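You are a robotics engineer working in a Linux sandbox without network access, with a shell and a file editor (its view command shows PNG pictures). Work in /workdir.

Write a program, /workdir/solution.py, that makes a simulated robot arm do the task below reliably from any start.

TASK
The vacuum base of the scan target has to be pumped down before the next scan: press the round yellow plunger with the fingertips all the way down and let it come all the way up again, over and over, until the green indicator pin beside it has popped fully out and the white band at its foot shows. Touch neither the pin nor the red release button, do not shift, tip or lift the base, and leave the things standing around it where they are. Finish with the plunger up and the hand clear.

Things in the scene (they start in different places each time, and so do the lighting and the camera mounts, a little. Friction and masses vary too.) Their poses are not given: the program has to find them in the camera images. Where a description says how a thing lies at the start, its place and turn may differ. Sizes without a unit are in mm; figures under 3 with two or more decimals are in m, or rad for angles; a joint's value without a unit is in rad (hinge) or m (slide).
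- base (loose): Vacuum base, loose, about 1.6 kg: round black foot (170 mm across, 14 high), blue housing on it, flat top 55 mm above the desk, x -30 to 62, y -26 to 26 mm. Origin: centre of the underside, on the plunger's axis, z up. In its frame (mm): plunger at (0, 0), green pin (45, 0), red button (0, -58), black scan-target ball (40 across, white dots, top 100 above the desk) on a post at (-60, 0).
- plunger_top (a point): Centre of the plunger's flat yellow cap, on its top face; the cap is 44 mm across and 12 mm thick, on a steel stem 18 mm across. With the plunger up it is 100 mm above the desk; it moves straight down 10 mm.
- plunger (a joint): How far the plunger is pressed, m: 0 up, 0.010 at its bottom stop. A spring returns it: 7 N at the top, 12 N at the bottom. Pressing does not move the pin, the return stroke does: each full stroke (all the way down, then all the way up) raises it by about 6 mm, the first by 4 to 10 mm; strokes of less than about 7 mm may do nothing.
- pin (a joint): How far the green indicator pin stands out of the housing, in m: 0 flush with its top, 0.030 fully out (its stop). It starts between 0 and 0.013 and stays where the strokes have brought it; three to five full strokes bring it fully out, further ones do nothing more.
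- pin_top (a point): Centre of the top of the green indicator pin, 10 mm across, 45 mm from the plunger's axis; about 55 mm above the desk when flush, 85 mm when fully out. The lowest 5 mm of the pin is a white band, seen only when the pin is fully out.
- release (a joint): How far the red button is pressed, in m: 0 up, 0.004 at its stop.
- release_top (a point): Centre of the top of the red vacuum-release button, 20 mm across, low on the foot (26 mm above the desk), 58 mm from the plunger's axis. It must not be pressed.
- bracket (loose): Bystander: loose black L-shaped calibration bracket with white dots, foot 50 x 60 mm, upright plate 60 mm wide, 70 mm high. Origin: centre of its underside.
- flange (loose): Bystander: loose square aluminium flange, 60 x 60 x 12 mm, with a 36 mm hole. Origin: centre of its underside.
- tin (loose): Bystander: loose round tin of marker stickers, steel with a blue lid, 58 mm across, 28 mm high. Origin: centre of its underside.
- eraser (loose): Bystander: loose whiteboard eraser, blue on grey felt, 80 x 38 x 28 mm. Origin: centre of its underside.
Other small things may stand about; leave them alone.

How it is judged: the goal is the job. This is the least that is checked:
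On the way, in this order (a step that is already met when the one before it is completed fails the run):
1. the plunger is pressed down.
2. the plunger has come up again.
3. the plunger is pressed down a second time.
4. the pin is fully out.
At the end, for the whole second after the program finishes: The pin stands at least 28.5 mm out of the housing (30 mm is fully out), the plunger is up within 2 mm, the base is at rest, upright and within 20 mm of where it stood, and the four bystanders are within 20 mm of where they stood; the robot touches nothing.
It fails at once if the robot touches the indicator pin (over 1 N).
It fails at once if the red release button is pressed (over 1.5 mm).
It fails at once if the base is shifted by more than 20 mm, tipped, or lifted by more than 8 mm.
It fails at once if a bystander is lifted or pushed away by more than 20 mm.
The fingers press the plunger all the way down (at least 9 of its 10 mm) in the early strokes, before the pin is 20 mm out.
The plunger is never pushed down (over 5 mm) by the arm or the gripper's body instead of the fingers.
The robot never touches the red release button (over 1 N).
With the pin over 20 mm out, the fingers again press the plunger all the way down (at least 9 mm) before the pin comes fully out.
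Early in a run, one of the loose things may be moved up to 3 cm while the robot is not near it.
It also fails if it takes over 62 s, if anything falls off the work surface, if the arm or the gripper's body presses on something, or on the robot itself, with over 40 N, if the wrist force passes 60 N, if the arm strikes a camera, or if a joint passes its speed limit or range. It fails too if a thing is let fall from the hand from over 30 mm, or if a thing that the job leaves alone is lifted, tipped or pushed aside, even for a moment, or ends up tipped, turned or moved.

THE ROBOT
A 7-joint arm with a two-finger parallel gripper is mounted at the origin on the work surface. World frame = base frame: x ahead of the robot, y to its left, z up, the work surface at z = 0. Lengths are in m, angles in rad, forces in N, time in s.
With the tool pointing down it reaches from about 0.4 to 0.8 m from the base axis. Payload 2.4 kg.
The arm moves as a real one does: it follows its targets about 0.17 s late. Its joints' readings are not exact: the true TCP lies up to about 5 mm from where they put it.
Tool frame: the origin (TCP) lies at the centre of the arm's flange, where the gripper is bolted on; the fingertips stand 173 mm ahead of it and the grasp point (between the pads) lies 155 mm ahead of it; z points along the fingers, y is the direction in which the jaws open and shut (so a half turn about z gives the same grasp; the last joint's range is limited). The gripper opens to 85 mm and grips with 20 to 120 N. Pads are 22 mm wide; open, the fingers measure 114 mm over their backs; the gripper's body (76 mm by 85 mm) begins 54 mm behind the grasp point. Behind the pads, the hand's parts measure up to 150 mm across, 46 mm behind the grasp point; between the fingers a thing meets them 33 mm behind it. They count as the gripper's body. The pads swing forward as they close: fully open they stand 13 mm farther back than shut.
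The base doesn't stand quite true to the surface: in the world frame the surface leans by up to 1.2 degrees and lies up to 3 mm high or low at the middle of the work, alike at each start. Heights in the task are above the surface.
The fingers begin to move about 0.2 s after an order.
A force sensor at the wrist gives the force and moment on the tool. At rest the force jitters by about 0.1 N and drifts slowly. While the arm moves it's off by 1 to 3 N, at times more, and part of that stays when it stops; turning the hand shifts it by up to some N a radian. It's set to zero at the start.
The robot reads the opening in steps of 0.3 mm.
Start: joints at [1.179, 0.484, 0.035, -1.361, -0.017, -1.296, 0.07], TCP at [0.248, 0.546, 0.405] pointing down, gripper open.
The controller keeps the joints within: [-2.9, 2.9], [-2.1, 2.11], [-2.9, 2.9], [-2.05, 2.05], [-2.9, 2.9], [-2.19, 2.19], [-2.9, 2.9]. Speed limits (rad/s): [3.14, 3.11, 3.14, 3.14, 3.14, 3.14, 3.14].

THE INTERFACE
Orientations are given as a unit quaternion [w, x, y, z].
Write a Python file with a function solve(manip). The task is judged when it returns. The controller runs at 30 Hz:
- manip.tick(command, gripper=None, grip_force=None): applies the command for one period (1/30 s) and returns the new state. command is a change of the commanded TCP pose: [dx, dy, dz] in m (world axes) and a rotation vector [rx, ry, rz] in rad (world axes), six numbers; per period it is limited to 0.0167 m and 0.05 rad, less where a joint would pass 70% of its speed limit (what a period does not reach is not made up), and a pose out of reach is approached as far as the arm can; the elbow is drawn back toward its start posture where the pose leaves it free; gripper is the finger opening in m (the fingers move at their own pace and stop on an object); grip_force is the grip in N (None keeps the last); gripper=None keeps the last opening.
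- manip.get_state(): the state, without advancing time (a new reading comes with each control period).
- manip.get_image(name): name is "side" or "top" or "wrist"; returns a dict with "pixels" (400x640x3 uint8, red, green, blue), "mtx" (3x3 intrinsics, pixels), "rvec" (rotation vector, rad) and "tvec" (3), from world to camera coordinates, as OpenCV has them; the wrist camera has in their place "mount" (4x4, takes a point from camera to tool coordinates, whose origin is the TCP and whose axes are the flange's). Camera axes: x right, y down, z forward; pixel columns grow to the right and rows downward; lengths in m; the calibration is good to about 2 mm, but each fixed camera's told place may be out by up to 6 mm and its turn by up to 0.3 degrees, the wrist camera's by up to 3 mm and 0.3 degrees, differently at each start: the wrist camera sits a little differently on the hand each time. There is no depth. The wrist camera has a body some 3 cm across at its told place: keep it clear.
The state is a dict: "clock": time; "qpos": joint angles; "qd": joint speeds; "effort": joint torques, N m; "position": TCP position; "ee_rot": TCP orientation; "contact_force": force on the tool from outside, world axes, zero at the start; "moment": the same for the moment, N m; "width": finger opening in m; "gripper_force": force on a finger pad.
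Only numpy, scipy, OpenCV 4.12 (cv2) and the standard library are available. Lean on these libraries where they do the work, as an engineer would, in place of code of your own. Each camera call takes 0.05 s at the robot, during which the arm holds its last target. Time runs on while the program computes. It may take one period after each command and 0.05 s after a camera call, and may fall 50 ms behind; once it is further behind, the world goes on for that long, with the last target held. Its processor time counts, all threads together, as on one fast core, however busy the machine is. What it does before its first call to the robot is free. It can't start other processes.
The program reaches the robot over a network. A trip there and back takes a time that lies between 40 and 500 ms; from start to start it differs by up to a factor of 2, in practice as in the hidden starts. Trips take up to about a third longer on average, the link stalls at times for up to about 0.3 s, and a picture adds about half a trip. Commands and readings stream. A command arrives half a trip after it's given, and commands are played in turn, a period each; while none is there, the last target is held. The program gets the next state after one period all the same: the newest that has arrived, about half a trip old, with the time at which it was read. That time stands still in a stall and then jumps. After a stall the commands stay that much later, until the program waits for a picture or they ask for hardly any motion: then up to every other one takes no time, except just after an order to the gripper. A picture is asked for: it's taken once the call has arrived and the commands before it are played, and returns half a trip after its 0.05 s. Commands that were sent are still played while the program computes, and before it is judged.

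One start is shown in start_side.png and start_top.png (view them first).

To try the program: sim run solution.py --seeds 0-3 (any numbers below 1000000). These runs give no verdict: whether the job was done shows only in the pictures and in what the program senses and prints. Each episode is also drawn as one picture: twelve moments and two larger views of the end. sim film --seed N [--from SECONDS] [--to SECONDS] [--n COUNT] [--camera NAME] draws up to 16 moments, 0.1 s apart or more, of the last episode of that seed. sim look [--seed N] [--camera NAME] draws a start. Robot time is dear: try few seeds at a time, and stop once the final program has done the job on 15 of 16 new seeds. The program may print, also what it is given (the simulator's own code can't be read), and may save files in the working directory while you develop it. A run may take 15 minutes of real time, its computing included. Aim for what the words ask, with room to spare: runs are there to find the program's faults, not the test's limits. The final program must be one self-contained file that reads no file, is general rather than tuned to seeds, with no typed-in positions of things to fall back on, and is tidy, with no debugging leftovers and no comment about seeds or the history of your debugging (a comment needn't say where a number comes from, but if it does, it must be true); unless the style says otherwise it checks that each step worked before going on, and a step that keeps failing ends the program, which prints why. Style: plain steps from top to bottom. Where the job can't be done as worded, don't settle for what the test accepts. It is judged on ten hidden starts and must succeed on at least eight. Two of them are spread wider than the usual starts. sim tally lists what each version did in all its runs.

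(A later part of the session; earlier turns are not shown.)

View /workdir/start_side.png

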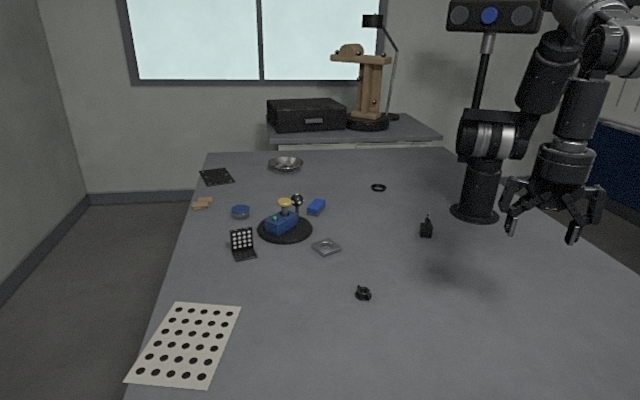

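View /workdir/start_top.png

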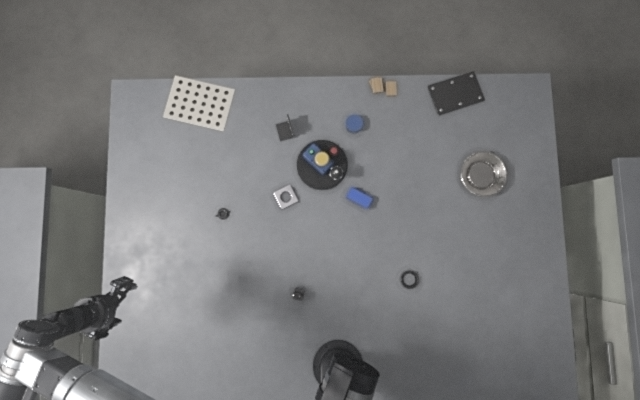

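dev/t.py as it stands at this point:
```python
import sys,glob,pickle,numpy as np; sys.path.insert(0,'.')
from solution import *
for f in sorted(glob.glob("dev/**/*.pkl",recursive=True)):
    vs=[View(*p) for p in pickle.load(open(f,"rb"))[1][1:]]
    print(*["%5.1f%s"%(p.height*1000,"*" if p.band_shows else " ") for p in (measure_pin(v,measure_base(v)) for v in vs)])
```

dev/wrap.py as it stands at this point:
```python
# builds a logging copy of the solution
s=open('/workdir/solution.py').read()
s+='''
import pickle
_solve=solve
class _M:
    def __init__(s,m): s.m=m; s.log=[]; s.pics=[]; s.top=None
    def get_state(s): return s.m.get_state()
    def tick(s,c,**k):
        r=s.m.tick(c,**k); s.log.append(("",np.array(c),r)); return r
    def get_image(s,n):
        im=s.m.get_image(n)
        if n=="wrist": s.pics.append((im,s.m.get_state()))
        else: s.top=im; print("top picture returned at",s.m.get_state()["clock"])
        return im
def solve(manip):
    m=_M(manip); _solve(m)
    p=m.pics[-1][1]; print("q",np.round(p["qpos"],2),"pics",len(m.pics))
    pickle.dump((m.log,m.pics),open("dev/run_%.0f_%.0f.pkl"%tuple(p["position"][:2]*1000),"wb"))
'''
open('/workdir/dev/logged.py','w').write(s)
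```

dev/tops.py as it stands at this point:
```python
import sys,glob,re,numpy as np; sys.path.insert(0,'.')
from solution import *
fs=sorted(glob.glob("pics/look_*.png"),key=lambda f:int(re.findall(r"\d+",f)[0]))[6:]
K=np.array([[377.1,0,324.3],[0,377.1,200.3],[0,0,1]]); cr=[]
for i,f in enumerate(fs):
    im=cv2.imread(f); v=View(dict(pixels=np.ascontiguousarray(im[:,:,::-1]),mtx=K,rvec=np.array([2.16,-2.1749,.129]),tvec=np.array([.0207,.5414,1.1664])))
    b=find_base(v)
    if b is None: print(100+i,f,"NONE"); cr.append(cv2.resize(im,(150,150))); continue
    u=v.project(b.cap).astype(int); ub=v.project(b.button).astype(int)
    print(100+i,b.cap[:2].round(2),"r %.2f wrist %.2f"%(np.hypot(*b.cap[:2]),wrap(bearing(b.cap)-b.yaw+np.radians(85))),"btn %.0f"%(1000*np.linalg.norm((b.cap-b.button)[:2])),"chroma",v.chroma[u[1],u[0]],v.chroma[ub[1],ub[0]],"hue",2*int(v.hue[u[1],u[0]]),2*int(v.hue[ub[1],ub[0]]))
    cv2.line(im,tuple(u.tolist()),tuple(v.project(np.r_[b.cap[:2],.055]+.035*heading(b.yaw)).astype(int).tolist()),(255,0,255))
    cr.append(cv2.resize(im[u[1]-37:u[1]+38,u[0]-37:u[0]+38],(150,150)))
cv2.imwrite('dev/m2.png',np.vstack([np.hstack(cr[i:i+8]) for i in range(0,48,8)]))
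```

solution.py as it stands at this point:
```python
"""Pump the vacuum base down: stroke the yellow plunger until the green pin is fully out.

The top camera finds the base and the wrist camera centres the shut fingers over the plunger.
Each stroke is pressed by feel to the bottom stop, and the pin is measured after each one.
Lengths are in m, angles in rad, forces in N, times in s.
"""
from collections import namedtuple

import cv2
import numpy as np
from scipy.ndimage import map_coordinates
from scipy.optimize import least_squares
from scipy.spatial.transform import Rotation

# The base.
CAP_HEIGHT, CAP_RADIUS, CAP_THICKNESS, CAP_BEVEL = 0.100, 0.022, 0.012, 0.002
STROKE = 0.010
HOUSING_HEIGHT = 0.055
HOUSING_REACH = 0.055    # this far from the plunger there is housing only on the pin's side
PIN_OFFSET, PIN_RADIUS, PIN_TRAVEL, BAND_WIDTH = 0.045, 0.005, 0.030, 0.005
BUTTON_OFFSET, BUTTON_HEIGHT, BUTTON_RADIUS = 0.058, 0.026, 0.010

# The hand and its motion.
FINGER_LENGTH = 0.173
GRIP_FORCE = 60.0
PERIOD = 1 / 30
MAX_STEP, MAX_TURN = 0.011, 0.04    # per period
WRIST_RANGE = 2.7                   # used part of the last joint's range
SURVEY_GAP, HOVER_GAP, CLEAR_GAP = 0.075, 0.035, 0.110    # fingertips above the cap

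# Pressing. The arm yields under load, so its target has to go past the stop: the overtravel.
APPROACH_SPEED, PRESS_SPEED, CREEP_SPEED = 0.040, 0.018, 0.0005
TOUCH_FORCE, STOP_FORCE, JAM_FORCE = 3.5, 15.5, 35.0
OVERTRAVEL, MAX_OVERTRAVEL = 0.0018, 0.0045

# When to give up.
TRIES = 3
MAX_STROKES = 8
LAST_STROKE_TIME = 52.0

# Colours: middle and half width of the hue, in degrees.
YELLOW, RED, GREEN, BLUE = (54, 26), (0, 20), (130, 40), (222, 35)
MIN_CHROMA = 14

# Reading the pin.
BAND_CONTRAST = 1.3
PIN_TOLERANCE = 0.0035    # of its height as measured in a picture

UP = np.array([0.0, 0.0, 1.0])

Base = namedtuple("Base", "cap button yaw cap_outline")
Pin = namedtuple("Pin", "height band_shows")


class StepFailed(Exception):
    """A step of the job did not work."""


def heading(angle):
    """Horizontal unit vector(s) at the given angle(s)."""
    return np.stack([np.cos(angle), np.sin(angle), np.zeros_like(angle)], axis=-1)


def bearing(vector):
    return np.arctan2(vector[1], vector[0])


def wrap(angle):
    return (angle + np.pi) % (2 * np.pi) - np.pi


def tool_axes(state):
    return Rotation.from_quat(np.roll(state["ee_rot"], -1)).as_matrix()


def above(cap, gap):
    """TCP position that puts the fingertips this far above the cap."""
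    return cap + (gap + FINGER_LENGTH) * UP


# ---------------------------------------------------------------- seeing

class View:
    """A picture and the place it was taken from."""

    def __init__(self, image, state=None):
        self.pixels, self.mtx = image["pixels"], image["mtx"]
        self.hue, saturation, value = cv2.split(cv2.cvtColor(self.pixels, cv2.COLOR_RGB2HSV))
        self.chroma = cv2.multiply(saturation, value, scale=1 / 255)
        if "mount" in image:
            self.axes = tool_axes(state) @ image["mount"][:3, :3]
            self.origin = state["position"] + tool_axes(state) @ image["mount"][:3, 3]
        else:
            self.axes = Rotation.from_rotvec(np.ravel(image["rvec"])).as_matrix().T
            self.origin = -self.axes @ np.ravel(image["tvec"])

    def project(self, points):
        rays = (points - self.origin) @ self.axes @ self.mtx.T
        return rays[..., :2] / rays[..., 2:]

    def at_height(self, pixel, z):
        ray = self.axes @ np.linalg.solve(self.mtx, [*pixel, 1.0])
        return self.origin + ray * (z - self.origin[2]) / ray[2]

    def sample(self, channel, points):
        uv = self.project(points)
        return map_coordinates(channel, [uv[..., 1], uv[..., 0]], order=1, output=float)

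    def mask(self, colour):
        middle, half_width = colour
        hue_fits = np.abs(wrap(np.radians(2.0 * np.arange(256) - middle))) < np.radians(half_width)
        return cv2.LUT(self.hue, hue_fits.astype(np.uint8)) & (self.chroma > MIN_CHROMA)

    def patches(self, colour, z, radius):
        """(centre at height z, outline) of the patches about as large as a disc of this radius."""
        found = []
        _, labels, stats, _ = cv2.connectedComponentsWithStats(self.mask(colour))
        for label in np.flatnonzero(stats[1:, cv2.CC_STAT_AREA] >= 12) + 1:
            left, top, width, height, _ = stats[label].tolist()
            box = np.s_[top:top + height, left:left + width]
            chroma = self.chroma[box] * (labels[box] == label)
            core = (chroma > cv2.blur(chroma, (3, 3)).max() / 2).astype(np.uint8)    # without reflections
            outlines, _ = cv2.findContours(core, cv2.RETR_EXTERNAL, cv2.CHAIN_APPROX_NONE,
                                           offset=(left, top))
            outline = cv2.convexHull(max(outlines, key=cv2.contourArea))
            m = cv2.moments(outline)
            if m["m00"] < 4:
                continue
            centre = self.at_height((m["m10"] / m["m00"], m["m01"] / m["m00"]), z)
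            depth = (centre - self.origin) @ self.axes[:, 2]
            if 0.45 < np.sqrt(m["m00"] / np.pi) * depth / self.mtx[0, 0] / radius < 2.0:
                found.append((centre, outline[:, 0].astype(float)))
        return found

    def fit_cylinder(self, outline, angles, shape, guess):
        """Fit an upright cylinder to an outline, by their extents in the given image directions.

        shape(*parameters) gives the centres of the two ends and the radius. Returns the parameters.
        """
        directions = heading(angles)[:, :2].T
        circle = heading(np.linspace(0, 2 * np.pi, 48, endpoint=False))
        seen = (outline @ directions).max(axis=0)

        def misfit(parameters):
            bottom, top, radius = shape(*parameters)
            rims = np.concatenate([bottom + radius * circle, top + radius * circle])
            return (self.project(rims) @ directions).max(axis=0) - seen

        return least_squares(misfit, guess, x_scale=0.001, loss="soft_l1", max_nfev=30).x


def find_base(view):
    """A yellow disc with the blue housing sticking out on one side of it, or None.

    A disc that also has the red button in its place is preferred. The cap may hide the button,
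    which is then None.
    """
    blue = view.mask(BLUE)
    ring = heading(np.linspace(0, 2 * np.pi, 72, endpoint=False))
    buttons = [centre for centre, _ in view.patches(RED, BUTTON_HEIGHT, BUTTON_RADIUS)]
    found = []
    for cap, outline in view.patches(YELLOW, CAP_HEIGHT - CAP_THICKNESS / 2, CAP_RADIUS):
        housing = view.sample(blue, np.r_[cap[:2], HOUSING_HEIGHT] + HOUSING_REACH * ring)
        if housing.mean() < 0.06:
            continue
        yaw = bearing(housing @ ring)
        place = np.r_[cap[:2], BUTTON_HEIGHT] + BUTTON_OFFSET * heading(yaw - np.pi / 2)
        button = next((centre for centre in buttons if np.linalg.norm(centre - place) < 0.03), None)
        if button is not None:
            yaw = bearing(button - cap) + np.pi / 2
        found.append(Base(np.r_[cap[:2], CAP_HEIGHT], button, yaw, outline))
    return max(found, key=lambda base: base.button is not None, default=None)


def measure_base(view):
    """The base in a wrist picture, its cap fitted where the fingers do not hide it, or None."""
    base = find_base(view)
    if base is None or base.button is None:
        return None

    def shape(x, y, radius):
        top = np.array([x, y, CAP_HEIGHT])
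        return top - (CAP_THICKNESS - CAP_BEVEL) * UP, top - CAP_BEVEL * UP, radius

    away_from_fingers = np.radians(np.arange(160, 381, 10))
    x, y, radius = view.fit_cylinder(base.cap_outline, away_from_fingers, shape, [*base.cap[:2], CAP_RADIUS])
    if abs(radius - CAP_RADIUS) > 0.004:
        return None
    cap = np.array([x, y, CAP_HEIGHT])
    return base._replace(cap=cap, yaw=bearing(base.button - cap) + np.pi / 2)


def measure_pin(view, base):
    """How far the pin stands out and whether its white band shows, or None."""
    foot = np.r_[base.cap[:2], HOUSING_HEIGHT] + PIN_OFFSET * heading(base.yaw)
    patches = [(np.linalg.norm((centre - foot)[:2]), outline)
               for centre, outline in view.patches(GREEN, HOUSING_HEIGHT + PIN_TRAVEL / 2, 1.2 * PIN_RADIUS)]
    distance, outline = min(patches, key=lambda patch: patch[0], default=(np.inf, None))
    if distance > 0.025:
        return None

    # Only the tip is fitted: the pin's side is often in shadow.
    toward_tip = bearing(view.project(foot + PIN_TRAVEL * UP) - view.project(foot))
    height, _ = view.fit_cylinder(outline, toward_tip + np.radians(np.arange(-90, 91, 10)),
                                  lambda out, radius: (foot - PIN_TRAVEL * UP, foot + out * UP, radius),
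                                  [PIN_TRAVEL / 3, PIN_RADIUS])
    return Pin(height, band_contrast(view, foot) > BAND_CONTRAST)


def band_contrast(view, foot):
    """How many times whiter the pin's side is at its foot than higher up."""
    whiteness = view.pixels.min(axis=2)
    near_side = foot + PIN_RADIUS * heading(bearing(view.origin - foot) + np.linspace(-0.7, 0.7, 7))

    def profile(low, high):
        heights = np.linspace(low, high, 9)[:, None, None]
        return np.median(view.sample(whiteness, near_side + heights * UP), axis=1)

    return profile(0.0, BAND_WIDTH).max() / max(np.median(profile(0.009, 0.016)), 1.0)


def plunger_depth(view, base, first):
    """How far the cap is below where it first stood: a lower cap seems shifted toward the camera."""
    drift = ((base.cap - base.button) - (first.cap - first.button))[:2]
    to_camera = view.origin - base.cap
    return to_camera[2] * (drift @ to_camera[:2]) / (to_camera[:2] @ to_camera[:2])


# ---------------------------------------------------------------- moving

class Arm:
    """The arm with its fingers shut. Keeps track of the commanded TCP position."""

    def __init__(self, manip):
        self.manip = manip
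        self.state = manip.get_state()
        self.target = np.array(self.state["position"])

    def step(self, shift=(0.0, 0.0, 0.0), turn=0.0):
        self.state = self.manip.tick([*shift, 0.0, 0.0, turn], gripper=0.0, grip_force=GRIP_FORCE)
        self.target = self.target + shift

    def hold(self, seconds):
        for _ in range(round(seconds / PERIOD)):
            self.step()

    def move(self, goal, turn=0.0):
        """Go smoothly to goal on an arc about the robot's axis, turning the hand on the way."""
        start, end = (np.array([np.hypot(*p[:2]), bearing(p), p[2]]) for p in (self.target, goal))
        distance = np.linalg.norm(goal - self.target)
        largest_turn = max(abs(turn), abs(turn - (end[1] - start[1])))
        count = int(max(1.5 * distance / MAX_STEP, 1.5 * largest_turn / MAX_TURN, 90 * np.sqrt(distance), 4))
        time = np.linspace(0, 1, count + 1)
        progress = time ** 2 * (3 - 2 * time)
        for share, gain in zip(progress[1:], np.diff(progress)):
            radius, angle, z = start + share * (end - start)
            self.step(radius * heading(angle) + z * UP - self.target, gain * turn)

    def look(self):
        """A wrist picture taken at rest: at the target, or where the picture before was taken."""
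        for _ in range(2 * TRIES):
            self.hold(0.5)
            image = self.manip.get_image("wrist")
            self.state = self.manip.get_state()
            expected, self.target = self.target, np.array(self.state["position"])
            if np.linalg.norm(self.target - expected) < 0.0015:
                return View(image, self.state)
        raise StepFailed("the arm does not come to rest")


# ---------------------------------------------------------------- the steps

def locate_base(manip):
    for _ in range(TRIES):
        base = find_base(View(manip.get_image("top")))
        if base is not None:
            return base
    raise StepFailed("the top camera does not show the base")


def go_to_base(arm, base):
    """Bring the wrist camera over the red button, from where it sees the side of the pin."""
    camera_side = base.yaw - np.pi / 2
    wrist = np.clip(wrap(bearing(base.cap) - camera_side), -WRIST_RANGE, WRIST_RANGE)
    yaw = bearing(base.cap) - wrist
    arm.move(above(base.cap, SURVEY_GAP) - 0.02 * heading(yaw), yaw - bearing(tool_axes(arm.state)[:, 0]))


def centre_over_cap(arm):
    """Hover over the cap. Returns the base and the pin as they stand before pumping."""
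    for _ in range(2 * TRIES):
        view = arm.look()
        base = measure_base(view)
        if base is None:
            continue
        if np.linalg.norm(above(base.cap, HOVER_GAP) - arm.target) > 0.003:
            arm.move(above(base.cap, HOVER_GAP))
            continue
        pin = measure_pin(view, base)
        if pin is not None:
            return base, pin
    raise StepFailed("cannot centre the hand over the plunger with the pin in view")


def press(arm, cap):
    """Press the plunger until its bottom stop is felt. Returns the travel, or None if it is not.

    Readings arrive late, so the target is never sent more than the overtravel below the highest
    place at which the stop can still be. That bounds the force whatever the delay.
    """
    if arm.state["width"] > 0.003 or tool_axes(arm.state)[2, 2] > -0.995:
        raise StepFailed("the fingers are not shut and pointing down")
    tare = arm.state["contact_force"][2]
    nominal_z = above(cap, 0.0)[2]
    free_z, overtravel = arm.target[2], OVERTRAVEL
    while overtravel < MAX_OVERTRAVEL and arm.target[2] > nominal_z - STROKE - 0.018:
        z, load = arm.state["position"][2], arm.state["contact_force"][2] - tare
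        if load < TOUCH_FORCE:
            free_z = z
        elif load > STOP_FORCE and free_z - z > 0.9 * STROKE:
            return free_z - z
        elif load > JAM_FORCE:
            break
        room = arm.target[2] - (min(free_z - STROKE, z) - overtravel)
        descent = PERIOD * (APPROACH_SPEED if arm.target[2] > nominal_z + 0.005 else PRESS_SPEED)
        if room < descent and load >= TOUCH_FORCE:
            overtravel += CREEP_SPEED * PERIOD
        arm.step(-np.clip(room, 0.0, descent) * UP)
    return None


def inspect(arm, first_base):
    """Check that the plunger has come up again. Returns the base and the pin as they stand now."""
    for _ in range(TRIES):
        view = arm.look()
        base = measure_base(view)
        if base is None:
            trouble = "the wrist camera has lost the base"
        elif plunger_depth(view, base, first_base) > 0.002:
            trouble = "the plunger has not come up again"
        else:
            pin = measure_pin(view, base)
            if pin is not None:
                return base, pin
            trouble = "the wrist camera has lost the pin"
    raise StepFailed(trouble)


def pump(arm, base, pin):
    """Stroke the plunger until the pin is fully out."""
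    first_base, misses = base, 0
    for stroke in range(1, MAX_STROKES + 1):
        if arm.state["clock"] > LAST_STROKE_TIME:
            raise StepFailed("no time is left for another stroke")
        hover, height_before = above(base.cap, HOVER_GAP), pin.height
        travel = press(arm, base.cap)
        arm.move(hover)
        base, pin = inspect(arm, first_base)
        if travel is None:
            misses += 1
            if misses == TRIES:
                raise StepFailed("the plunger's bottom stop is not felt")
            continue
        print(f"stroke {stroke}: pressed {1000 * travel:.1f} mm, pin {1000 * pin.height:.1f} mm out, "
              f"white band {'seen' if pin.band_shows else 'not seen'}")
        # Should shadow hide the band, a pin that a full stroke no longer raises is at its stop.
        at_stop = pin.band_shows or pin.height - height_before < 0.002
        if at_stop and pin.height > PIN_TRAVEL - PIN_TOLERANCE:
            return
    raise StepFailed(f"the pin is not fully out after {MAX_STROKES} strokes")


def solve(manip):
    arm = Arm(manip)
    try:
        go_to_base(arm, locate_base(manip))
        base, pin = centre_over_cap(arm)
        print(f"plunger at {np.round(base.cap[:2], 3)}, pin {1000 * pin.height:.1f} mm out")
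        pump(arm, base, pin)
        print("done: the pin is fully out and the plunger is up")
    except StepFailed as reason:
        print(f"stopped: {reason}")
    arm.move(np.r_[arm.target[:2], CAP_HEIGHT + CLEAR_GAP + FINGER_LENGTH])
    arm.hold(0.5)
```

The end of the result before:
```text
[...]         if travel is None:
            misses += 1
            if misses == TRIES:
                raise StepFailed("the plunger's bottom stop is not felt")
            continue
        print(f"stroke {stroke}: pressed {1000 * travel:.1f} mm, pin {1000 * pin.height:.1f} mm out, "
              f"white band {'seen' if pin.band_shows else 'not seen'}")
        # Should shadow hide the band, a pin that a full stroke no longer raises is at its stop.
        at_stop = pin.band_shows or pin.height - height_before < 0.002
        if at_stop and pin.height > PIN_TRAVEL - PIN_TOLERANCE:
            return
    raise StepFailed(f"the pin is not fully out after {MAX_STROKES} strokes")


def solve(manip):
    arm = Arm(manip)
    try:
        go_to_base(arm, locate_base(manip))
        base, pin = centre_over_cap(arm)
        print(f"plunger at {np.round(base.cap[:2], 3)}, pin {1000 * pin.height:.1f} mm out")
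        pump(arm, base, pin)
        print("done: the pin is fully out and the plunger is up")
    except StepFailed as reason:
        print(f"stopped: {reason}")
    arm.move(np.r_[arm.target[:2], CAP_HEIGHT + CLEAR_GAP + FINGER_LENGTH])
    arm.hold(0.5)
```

```bash
cd /workdir; cat > dev/t.py <<'E'
import sys,glob,pickle,numpy as np
for f in sorted(glob.glob("dev/**/run*.pkl",recursive=True)):
    log=pickle.load(open(f,"rb"))[0]
    zc=np.cumsum([c[2] for _,c,_ in log]); z=np.array([s["position"][2] for _,_,s in log]); F=np.array([s["contact_force"][2] for _,_,s in log])
    zc+=z[-1]-zc[-1]; low=z<z.min()+.0008; ed=np.flatnonzero(np.diff(low.astype(int))).reshape(-1,2)
    print(f,"r %.2f"%np.hypot(*log[-1][2]["position"][:2]),*["| %.1fmm %.1fs %.0fN"%((z[a:b].min()-zc[a-20:b].min())*1000,(b-a)/30,F[a:b].max()-F[a-45]) for a,b in ed])
E
python3 dev/t.py
```

```text
dev/old/run_441_144.pkl r 0.46 | 2.1mm 0.4s 26N | 2.3mm 0.4s 25N | 2.1mm 0.4s 22N | 2.1mm 0.4s 17N
dev/old/run_490_-100.pkl r 0.50 | 2.7mm 0.5s 30N | 3.0mm 0.5s 26N | 2.9mm 0.4s 25N | 2.8mm 0.4s 25N
dev/old/run_507_-69.pkl r 0.51 | 2.3mm 0.5s 26N | 2.5mm 0.4s 25N | 2.4mm 0.5s 19N | 2.3mm 0.4s 18N
dev/old/run_543_-152.pkl r 0.56 | 3.0mm 0.4s 30N | 3.2mm 0.5s 25N | 2.9mm 0.6s 21N | 2.7mm 0.4s 18N
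dev/old/run_558_-152.pkl r 0.58 | 2.5mm 0.6s 22N | 2.6mm 0.8s 26N | 2.6mm 1.0s 20N | 2.6mm 1.0s 18N
dev/old/run_566_121.pkl r 0.58 | 2.3mm 0.5s 22N | 2.6mm 0.6s 21N | 2.6mm 0.8s 18N
dev/old/run_592_-15.pkl r 0.59 | 2.8mm 0.4s 25N | 3.3mm 0.4s 23N | 3.0mm 0.4s 17N | 3.0mm 0.4s 16N | 3.0mm 0.4s 16N
dev/old/run_603_-87.pkl r 0.61 | 2.9mm 1.1s 16N | 2.9mm 2.0s 16N | 2.9mm 2.0s 16N
dev/old/run_604_187.pkl r 0.63 | 2.4mm 0.6s 21N | 2.8mm 0.8s 21N | 3.0mm 1.8s 17N
dev/old/run_674_33.pkl r 0.68 | 3.4mm 0.6s 24N | 3.4mm 0.5s 20N | 3.4mm 1.0s 17N
dev/run_455_114.pkl r 0.47 | 2.3mm 0.5s 28N | 2.5mm 0.4s 28N | 2.2mm 0.4s 22N | 2.4mm 0.7s 20N
dev/run_480_124.pkl r 0.50 | 2.6mm 0.4s 19N | 2.3mm 0.7s 18N | 2.3mm 0.8s 18N | 2.3mm 0.7s 18N
dev/run_528_-110.pkl r 0.54 | 2.4mm 0.5s 24N | 2.5mm 0.6s 25N | 2.4mm 0.6s 20N | 2.6mm 0.8s 19N
dev/run_668_-197.pkl r 0.70 | 3.4mm 1.7s 16N | 3.6mm 2.7s 17N | 3.7mm 3.2s 17N | 3.7mm 2.5s 16N
```

```bash
cd /workdir; python3 - <<'E'
s=open('solution.py').read()
def rep(a,b):
    global s
    assert s.count(a)==1,a
    s=s.replace(a,b)
rep("OVERTRAVEL, MAX_OVERTRAVEL = 0.0018, 0.0045","OVERTRAVEL = 0.0075    # at a reach of 1 m; the arm's give grows with the square of its reach\nMAX_CREEP = 0.0035     # most that is added to it while the stop is not felt")
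rep("0.040, 0.018, 0.0005","0.040, 0.018, 0.0006")
rep('''    free_z, overtravel = arm.target[2], OVERTRAVEL
    while overtravel < MAX_OVERTRAVEL and''','''    overtravel = OVERTRAVEL * (cap[:2] @ cap[:2])
    free_z, creep = arm.target[2], 0.0
    while creep < MAX_CREEP and''')
rep("z) - overtravel)","z) - overtravel - creep)")
rep("overtravel += CREEP_SPEED","creep += CREEP_SPEED")
rep("STROKE - 0.018:","STROKE - 0.02:")
rep("never sent more than the overtravel below the highest\n    place at which the stop can still be.","only ever sent a few mm below the highest place at\n    which the stop can still be.")
open('solution.py','w').write(s)
E
rm -f dev/run_*; python3 dev/wrap.py; sim run dev/logged.py --seeds 137; python3 dev/t.py | grep -v old
```

```text
seed 137: ran (22.04 s)
  peaks (forces smoothed over 0.04 s; joint_speed as a share of its limit): {'wrist_N': 21.68, 'joint_speed': 0.3}
  printed:
    top picture returned at 0.3167
    plunger at [ 0.668 -0.197], pin 6.0 mm out
    stroke 1: pressed 10.1 mm, pin 11.9 mm out, white band not seen
    stroke 2: pressed 10.4 mm, pin 17.7 mm out, white band not seen
    stroke 3: pressed 10.2 mm, pin 23.7 mm out, white band not seen
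    stroke 4: pressed 10.3 mm, pin 29.7 mm out, white band seen
    done: the pin is fully out and the plunger is up
    q [-0.29  0.76  0.1  -1.14 -0.07 -1.24 -2.47] pics 6
seed 137 drawn, picture: /workdir/pics/film_18_137.png
1 run
dev/run_668_-197.pkl r 0.70 | 5.1mm 0.4s 21N | 4.2mm 0.4s 17N | 4.3mm 0.4s 18N | 4.1mm 0.4s 17N
```

```bash
cd /workdir; sim run solution.py --seeds 2000-2007; sim run solution.py --seeds 2008-2015
```

```text
seed 2000: ran (19.09 s)
  peaks (forces smoothed over 0.04 s; joint_speed as a share of its limit): {'wrist_N': 29.69, 'joint_speed': 0.2}
  printed:
    plunger at [0.538 0.004], pin 11.2 mm out
    stroke 1: pressed 10.4 mm, pin 17.3 mm out, white band not seen
    stroke 2: pressed 10.6 mm, pin 23.7 mm out, white band not seen
    stroke 3: pressed 10.4 mm, pin 29.5 mm out, white band seen
    done: the pin is fully out and the plunger is up
seed 2001: ran (17.96 s)
  peaks (forces smoothed over 0.04 s; joint_speed as a share of its limit): {'wrist_N': 23.93, 'joint_speed': 0.14}
  printed:
    plunger at [ 0.458 -0.054], pin 11.5 mm out
    stroke 1: pressed 10.4 mm, pin 17.6 mm out, white band not seen
    stroke 2: pressed 10.5 mm, pin 23.8 mm out, white band not seen
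    stroke 3: pressed 10.2 mm, pin 29.4 mm out, white band seen
    done: the pin is fully out and the plunger is up
seed 2002: ran (18.88 s)
  peaks (forces smoothed over 0.04 s; joint_speed as a share of its limit): {'wrist_N': 21.58, 'joint_speed': 0.36}
  printed:
    plunger at [0.528 0.222], pin 12.1 mm out
    stroke 1: pressed 11.2 mm, pin 17.2 mm out, white band not seen
    stroke 2: pressed 10.5 mm, pin 23.6 mm out, white band not seen
    stroke 3: pressed 10.3 mm, pin 29.9 mm out, white band seen
    done: the pin is fully out and the plunger is up
seed 2003: ran (17.44 s)
  peaks (forces smoothed over 0.04 s; joint_speed as a share of its limit): {'wrist_N': 21.59, 'joint_speed': 0.29}
  printed:
    plunger at [0.611 0.098], pin 9.3 mm out
    stroke 1: pressed 10.1 mm, pin 18.2 mm out, white band not seen
    stroke 2: pressed 10.1 mm, pin 24.2 mm out, white band not seen
    stroke 3: pressed 10.1 mm, pin 29.5 mm out, white band seen
    done: the pin is fully out and the plunger is up
seed 2004: ran (25.48 s)
  peaks (forces smoothed over 0.04 s; joint_speed as a share of its limit): {'wrist_N': 27.61, 'joint_speed': 0.2}
  printed:
    plunger at [0.542 0.006], pin 1.1 mm out
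    stroke 1: pressed 10.3 mm, pin 5.5 mm out, white band not seen
    stroke 2: pressed 10.2 mm, pin 11.8 mm out, white band not seen
    stroke 3: pressed 10.4 mm, pin 17.5 mm out, white band not seen
    stroke 4: pressed 10.1 mm, pin 23.1 mm out, white band not seen
    stroke 5: pressed 10.3 mm, pin 29.1 mm out, white band seen
    done: the pin is fully out and the plunger is up
seed 2005: ran (24.47 s)
  peaks (forces smoothed over 0.04 s; joint_speed as a share of its limit): {'wrist_N': 28.86, 'joint_speed': 0.25}
  printed:
    plunger at [0.476 0.053], pin 4.1 mm out
    stroke 1: pressed 10.4 mm, pin 10.9 mm out, white band not seen
    stroke 2: pressed 10.5 mm, pin 16.6 mm out, white band not seen
    stroke 3: pressed 10.2 mm, pin 22.9 mm out, white band not seen
    stroke 4: pressed 10.4 mm, pin 29.4 mm out, white band seen
    done: the pin is fully out and the plunger is up
seed 2006: ran (19.17 s)
  peaks (forces smoothed over 0.04 s; joint_speed as a share of its limit): {'wrist_N': 27.63, 'joint_speed': 0.2}
  printed:
    plunger at [0.561 0.058], pin 12.2 mm out
    stroke 1: pressed 11.3 mm, pin 17.5 mm out, white band not seen
    stroke 2: pressed 10.4 mm, pin 23.1 mm out, white band not seen
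    stroke 3: pressed 10.6 mm, pin 29.5 mm out, white band seen
    done: the pin is fully out and the plunger is up
seed 2007: ran (18.87 s)
  peaks (forces smoothed over 0.04 s; joint_speed as a share of its limit): {'wrist_N': 18.98, 'joint_speed': 0.37}
  printed:
    plunger at [ 0.523 -0.049], pin 12.4 mm out
    stroke 1: pressed 10.5 mm, pin 18.5 mm out, white band not seen
    stroke 2: pressed 10.3 mm, pin 24.7 mm out, white band not seen
    stroke 3: pressed 10.3 mm, pin 30.0 mm out, white band seen
    done: the pin is fully out and the plunger is up
seed 2000 drawn, picture: /workdir/pics/film_26_2000.png
seed 2001 drawn, picture: /workdir/pics/film_26_2001.png
seed 2002 drawn, picture: /workdir/pics/film_26_2002.png
seed 2003 drawn, picture: /workdir/pics/film_26_2003.png
seed 2004 drawn, picture: /workdir/pics/film_26_2004.png
seed 2005 drawn, picture: /workdir/pics/film_26_2005.png
seed 2006 drawn, picture: /workdir/pics/film_26_2006.png
seed 2007 drawn, picture: /workdir/pics/film_26_2007.png
8 run
seed 2008: ran (22.07 s)
  peaks (forces smoothed over 0.04 s; joint_speed as a share of its limit): {'wrist_N': 25.72, 'joint_speed': 0.17}
  printed:
    plunger at [0.665 0.078], pin 7.0 mm out
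    stroke 1: pressed 10.5 mm, pin 13.2 mm out, white band not seen
    stroke 2: pressed 10.5 mm, pin 18.9 mm out, white band not seen
    stroke 3: pressed 10.1 mm, pin 24.9 mm out, white band not seen
    stroke 4: pressed 10.1 mm, pin 30.3 mm out, white band seen
    done: the pin is fully out and the plunger is up
seed 2009: ran (23.98 s)
  peaks (forces smoothed over 0.04 s; joint_speed as a share of its limit): {'wrist_N': 27.4, 'joint_speed': 0.24}
  printed:
    plunger at [0.541 0.126], pin 6.1 mm out
    stroke 1: pressed 10.7 mm, pin 10.7 mm out, white band not seen
    stroke 2: pressed 10.5 mm, pin 16.9 mm out, white band not seen
    stroke 3: pressed 10.2 mm, pin 23.2 mm out, white band not seen
    stroke 4: pressed 10.3 mm, pin 29.6 mm out, white band seen
    done: the pin is fully out and the plunger is up
seed 2010: ran (22.82 s)
  peaks (forces smoothed over 0.04 s; joint_speed as a share of its limit): {'wrist_N': 27.22, 'joint_speed': 0.23}
  printed:
    plunger at [0.51  0.046], pin 9.7 mm out
    stroke 1: pressed 10.4 mm, pin 16.3 mm out, white band not seen
    stroke 2: pressed 10.4 mm, pin 23.0 mm out, white band not seen
    stroke 3: pressed 10.3 mm, pin 28.1 mm out, white band not seen
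    stroke 4: pressed 10.1 mm, pin 29.2 mm out, white band seen
    done: the pin is fully out and the plunger is up
seed 2011: ran (22.09 s)
  peaks (forces smoothed over 0.04 s; joint_speed as a share of its limit): {'wrist_N': 28.43, 'joint_speed': 0.17}
  printed:
    plunger at [ 0.506 -0.129], pin 9.5 mm out
    stroke 1: pressed 10.6 mm, pin 12.5 mm out, white band not seen
    stroke 2: pressed 10.4 mm, pin 18.1 mm out, white band not seen
    stroke 3: pressed 10.3 mm, pin 24.0 mm out, white band not seen
    stroke 4: pressed 10.6 mm, pin 30.4 mm out, white band seen
    done: the pin is fully out and the plunger is up
seed 2012: ran (21.86 s)
  peaks (forces smoothed over 0.04 s; joint_speed as a share of its limit): {'wrist_N': 19.77, 'joint_speed': 0.33}
  printed:
    plunger at [ 0.593 -0.13 ], pin 8.3 mm out
    stroke 1: pressed 10.3 mm, pin 12.5 mm out, white band not seen
    stroke 2: pressed 10.1 mm, pin 18.6 mm out, white band not seen
    stroke 3: pressed 10.7 mm, pin 24.6 mm out, white band not seen
    stroke 4: pressed 10.1 mm, pin 30.9 mm out, white band seen
    done: the pin is fully out and the plunger is up
seed 2013: ran (22.72 s)
  peaks (forces smoothed over 0.04 s; joint_speed as a share of its limit): {'wrist_N': 30.53, 'joint_speed': 0.15}
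  printed:
    plunger at [ 0.507 -0.13 ], pin 4.7 mm out
    stroke 1: pressed 10.1 mm, pin 12.0 mm out, white band not seen
    stroke 2: pressed 10.2 mm, pin 17.6 mm out, white band not seen
    stroke 3: pressed 10.1 mm, pin 23.7 mm out, white band not seen
    stroke 4: pressed 10.2 mm, pin 29.6 mm out, white band seen
    done: the pin is fully out and the plunger is up
seed 2014: ran (21.97 s)
  peaks (forces smoothed over 0.04 s; joint_speed as a share of its limit): {'wrist_N': 26.79, 'joint_speed': 0.21}
  printed:
    plunger at [0.627 0.051], pin -0.2 mm out
    stroke 1: pressed 10.4 mm, pin 10.1 mm out, white band not seen
    stroke 2: pressed 10.7 mm, pin 16.3 mm out, white band not seen
    stroke 3: pressed 10.1 mm, pin 22.1 mm out, white band not seen
    stroke 4: pressed 10.4 mm, pin 28.1 mm out, white band seen
    done: the pin is fully out and the plunger is up
seed 2015: ran (25.87 s)
  peaks (forces smoothed over 0.04 s; joint_speed as a share of its limit): {'wrist_N': 26.5, 'joint_speed': 0.17}
  printed:
    plunger at [ 0.604 -0.129], pin 6.8 mm out
    stroke 1: pressed 10.5 mm, pin 11.4 mm out, white band not seen
    stroke 2: pressed 10.2 mm, pin 17.4 mm out, white band not seen
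    stroke 3: pressed 10.4 mm, pin 23.7 mm out, white band not seen
    stroke 4: pressed 10.5 mm, pin 29.3 mm out, white band not seen
    stroke 5: pressed 10.2 mm, pin 29.7 mm out, white band not seen
    done: the pin is fully out and the plunger is up
seed 2008 drawn, picture: /workdir/pics/film_34_2008.png
seed 2009 drawn, picture: /workdir/pics/film_34_2009.png
seed 2010 drawn, picture: /workdir/pics/film_34_2010.png
seed 2011 drawn, picture: /workdir/pics/film_34_2011.png
seed 2012 drawn, picture: /workdir/pics/film_34_2012.png
seed 2013 drawn, picture: /workdir/pics/film_34_2013.png
seed 2014 drawn, picture: /workdir/pics/film_34_2014.png
seed 2015 drawn, picture: /workdir/pics/film_34_2015.png
8 run
```

```bash
cd /workdir; python3 - <<'E'
import cv2,glob,numpy as np
A=[];B=[]
for s in range(2000,2016):
    im=cv2.imread(glob.glob(f"pics/film_*_{s}.png")[0])
    c=cv2.resize(im[675+150:675+260,195:325],None,fx=2.8,fy=2.8,interpolation=cv2.INTER_CUBIC); cv2.putText(c,str(s),(4,18),0,.6,(0,255,255),2); A.append(c)
    a=im[0:225,0:300][85:175,70:220]; b=im[450:675,900:1200][85:175,70:220]
    B.append(cv2.resize(np.hstack([a,b]),None,fx=1.6,fy=1.6,interpolation=cv2.INTER_CUBIC))
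cv2.imwrite("dev/m.png",np.vstack([np.hstack(A[i:i+4]) for i in range(0,16,4)]))
B+= [B[0]*0]*2
cv2.imwrite("dev/m2.png",np.vstack([np.hstack(B[i:i+3]) for i in range(0,18,3)]))
E
sim film --seed 2015 --camera wrist --from 19 --to 24.5 --n 12; sim tally
```

View /workdir/dev/m.png

View /workdir/dev/m2.png

```text
picture: /workdir/pics/part_0_2015.png
version 1, dev/probe.py: 1 runs, on seeds 0; peak wrist force 0 N, highest fall 0 mm, largest shift of a thing to be left alone 0 mm
version 2, dev/probe2.py: 2 runs, on seeds 1-2; peak wrist force 42 N, highest fall 0 mm, largest shift of a thing to be left alone 0 mm
version 3, dev/logged.py: 4 runs, on seeds 3-6; peak wrist force 31 N, highest fall 0 mm, largest shift of a thing to be left alone 0 mm
version 4, dev/logged.py: 6 runs, on seeds 7-12; peak wrist force 27 N, highest fall 0 mm, largest shift of a thing to be left alone 0 mm
version 5, dev/logged.py: 3 runs, on seeds 114,132,137; peak wrist force 28 N, highest fall 0 mm, largest shift of a thing to be left alone 0 mm
version 6, dev/stress.py: 1 runs, on seeds 112; peak wrist force 19 N, highest fall 0 mm, largest shift of a thing to be left alone 0 mm
version 7, dev/logged.py: 1 runs, on seeds 137; peak wrist force 22 N, highest fall 0 mm, largest shift of a thing to be left alone 0 mm
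version 8, solution.py as it stands: 16 runs, on seeds 2000-2015; peak wrist force 30 N, highest fall 0 mm, largest shift of a thing to be left alone 0 mm
```

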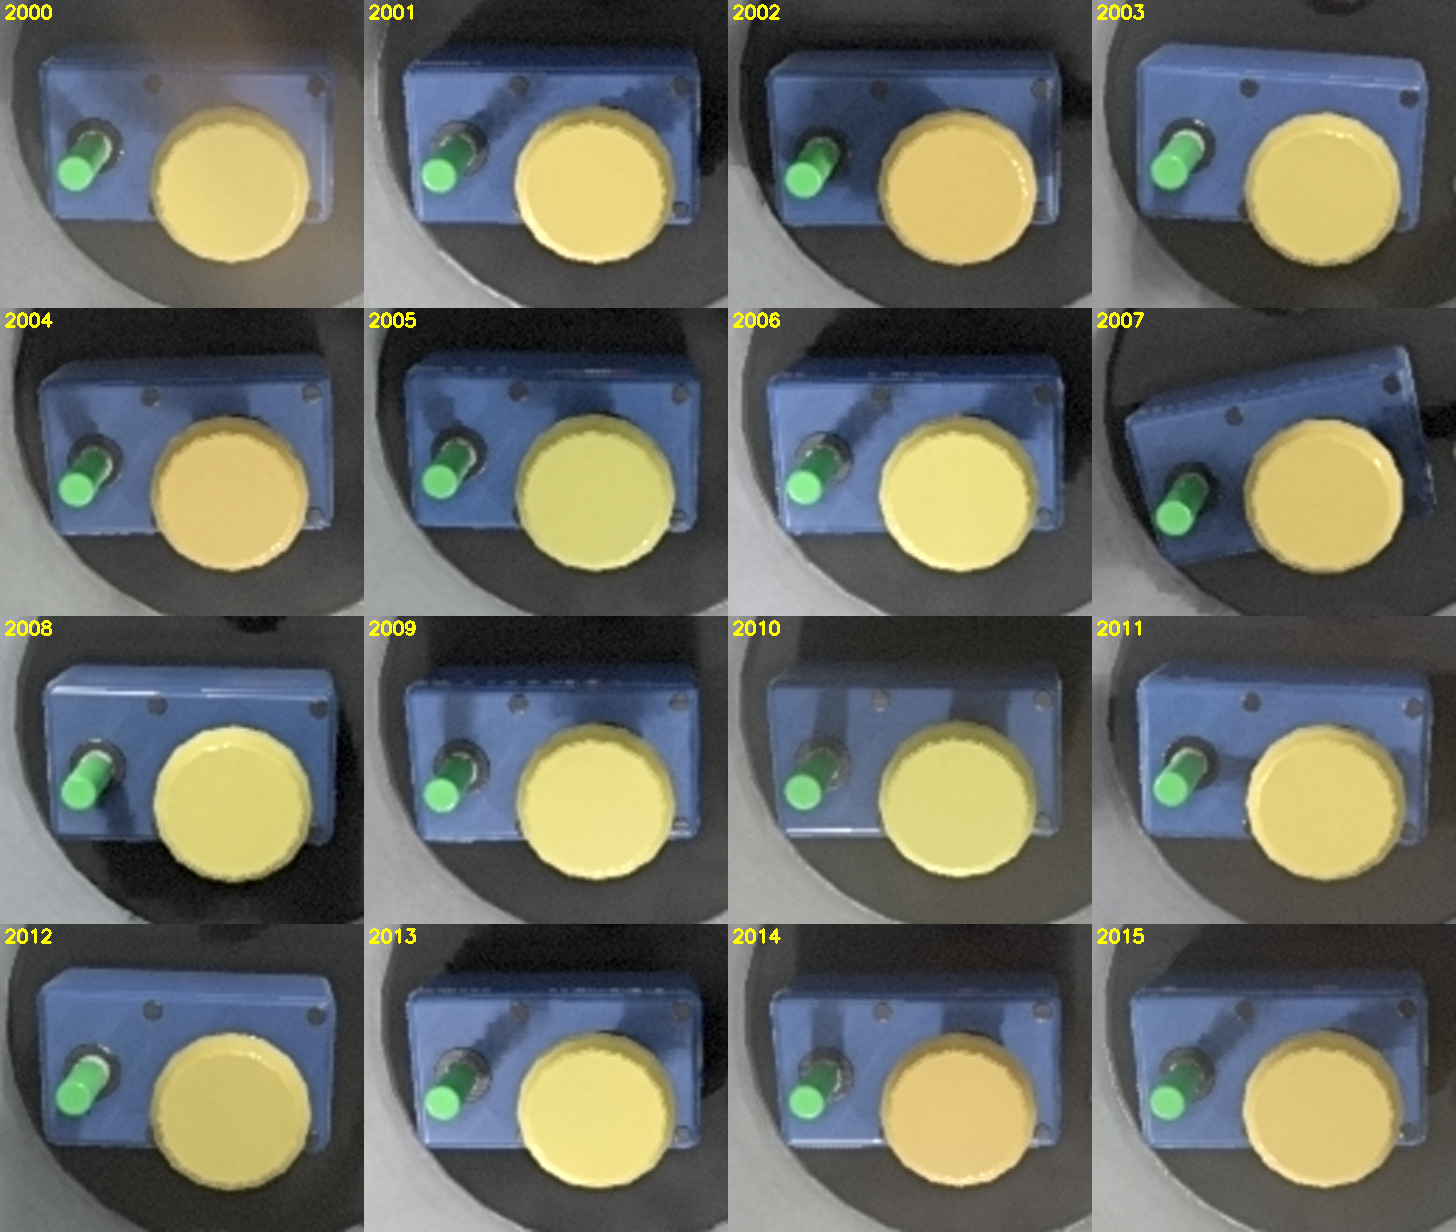

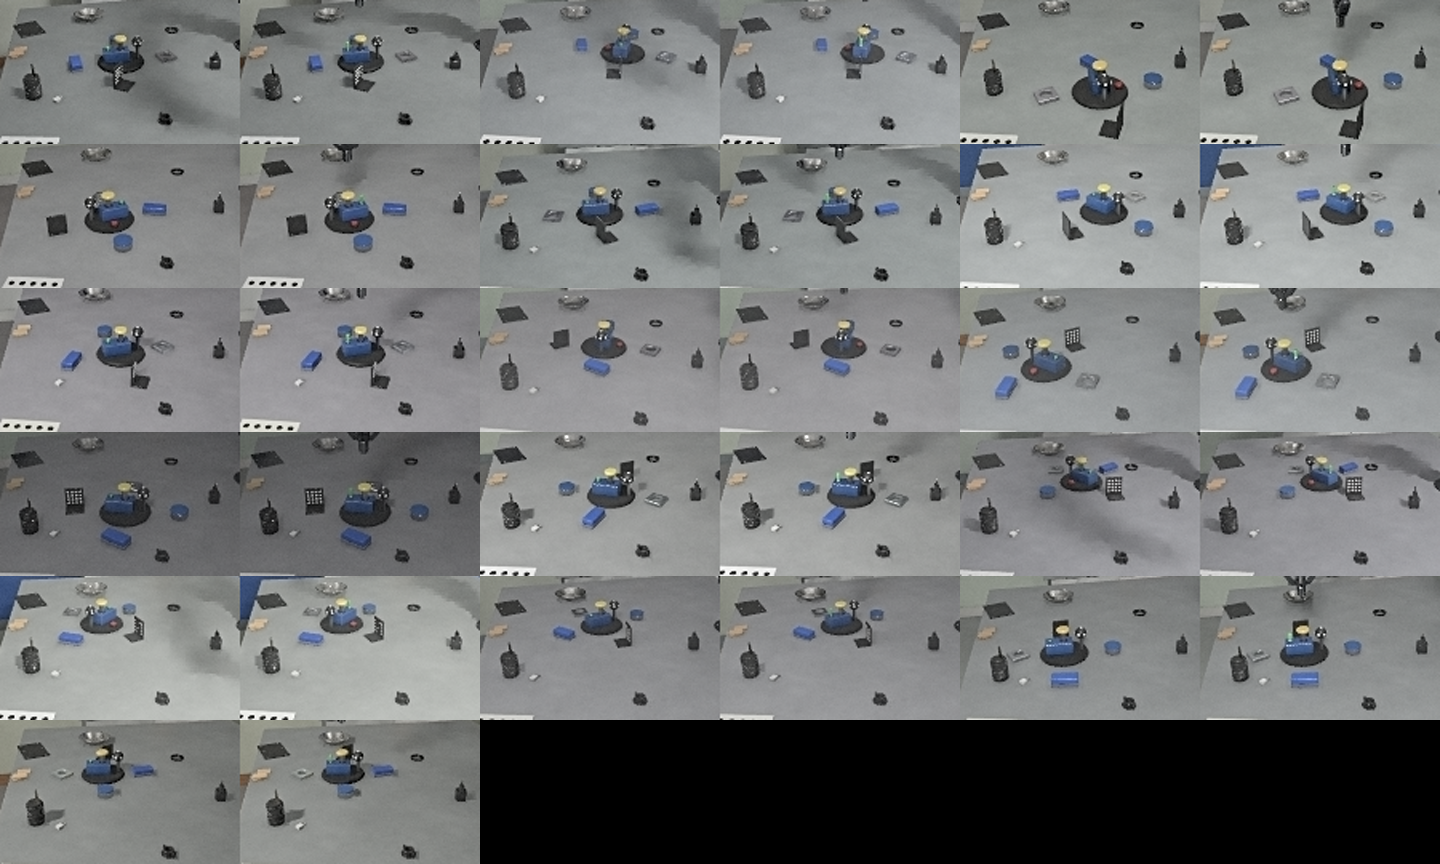

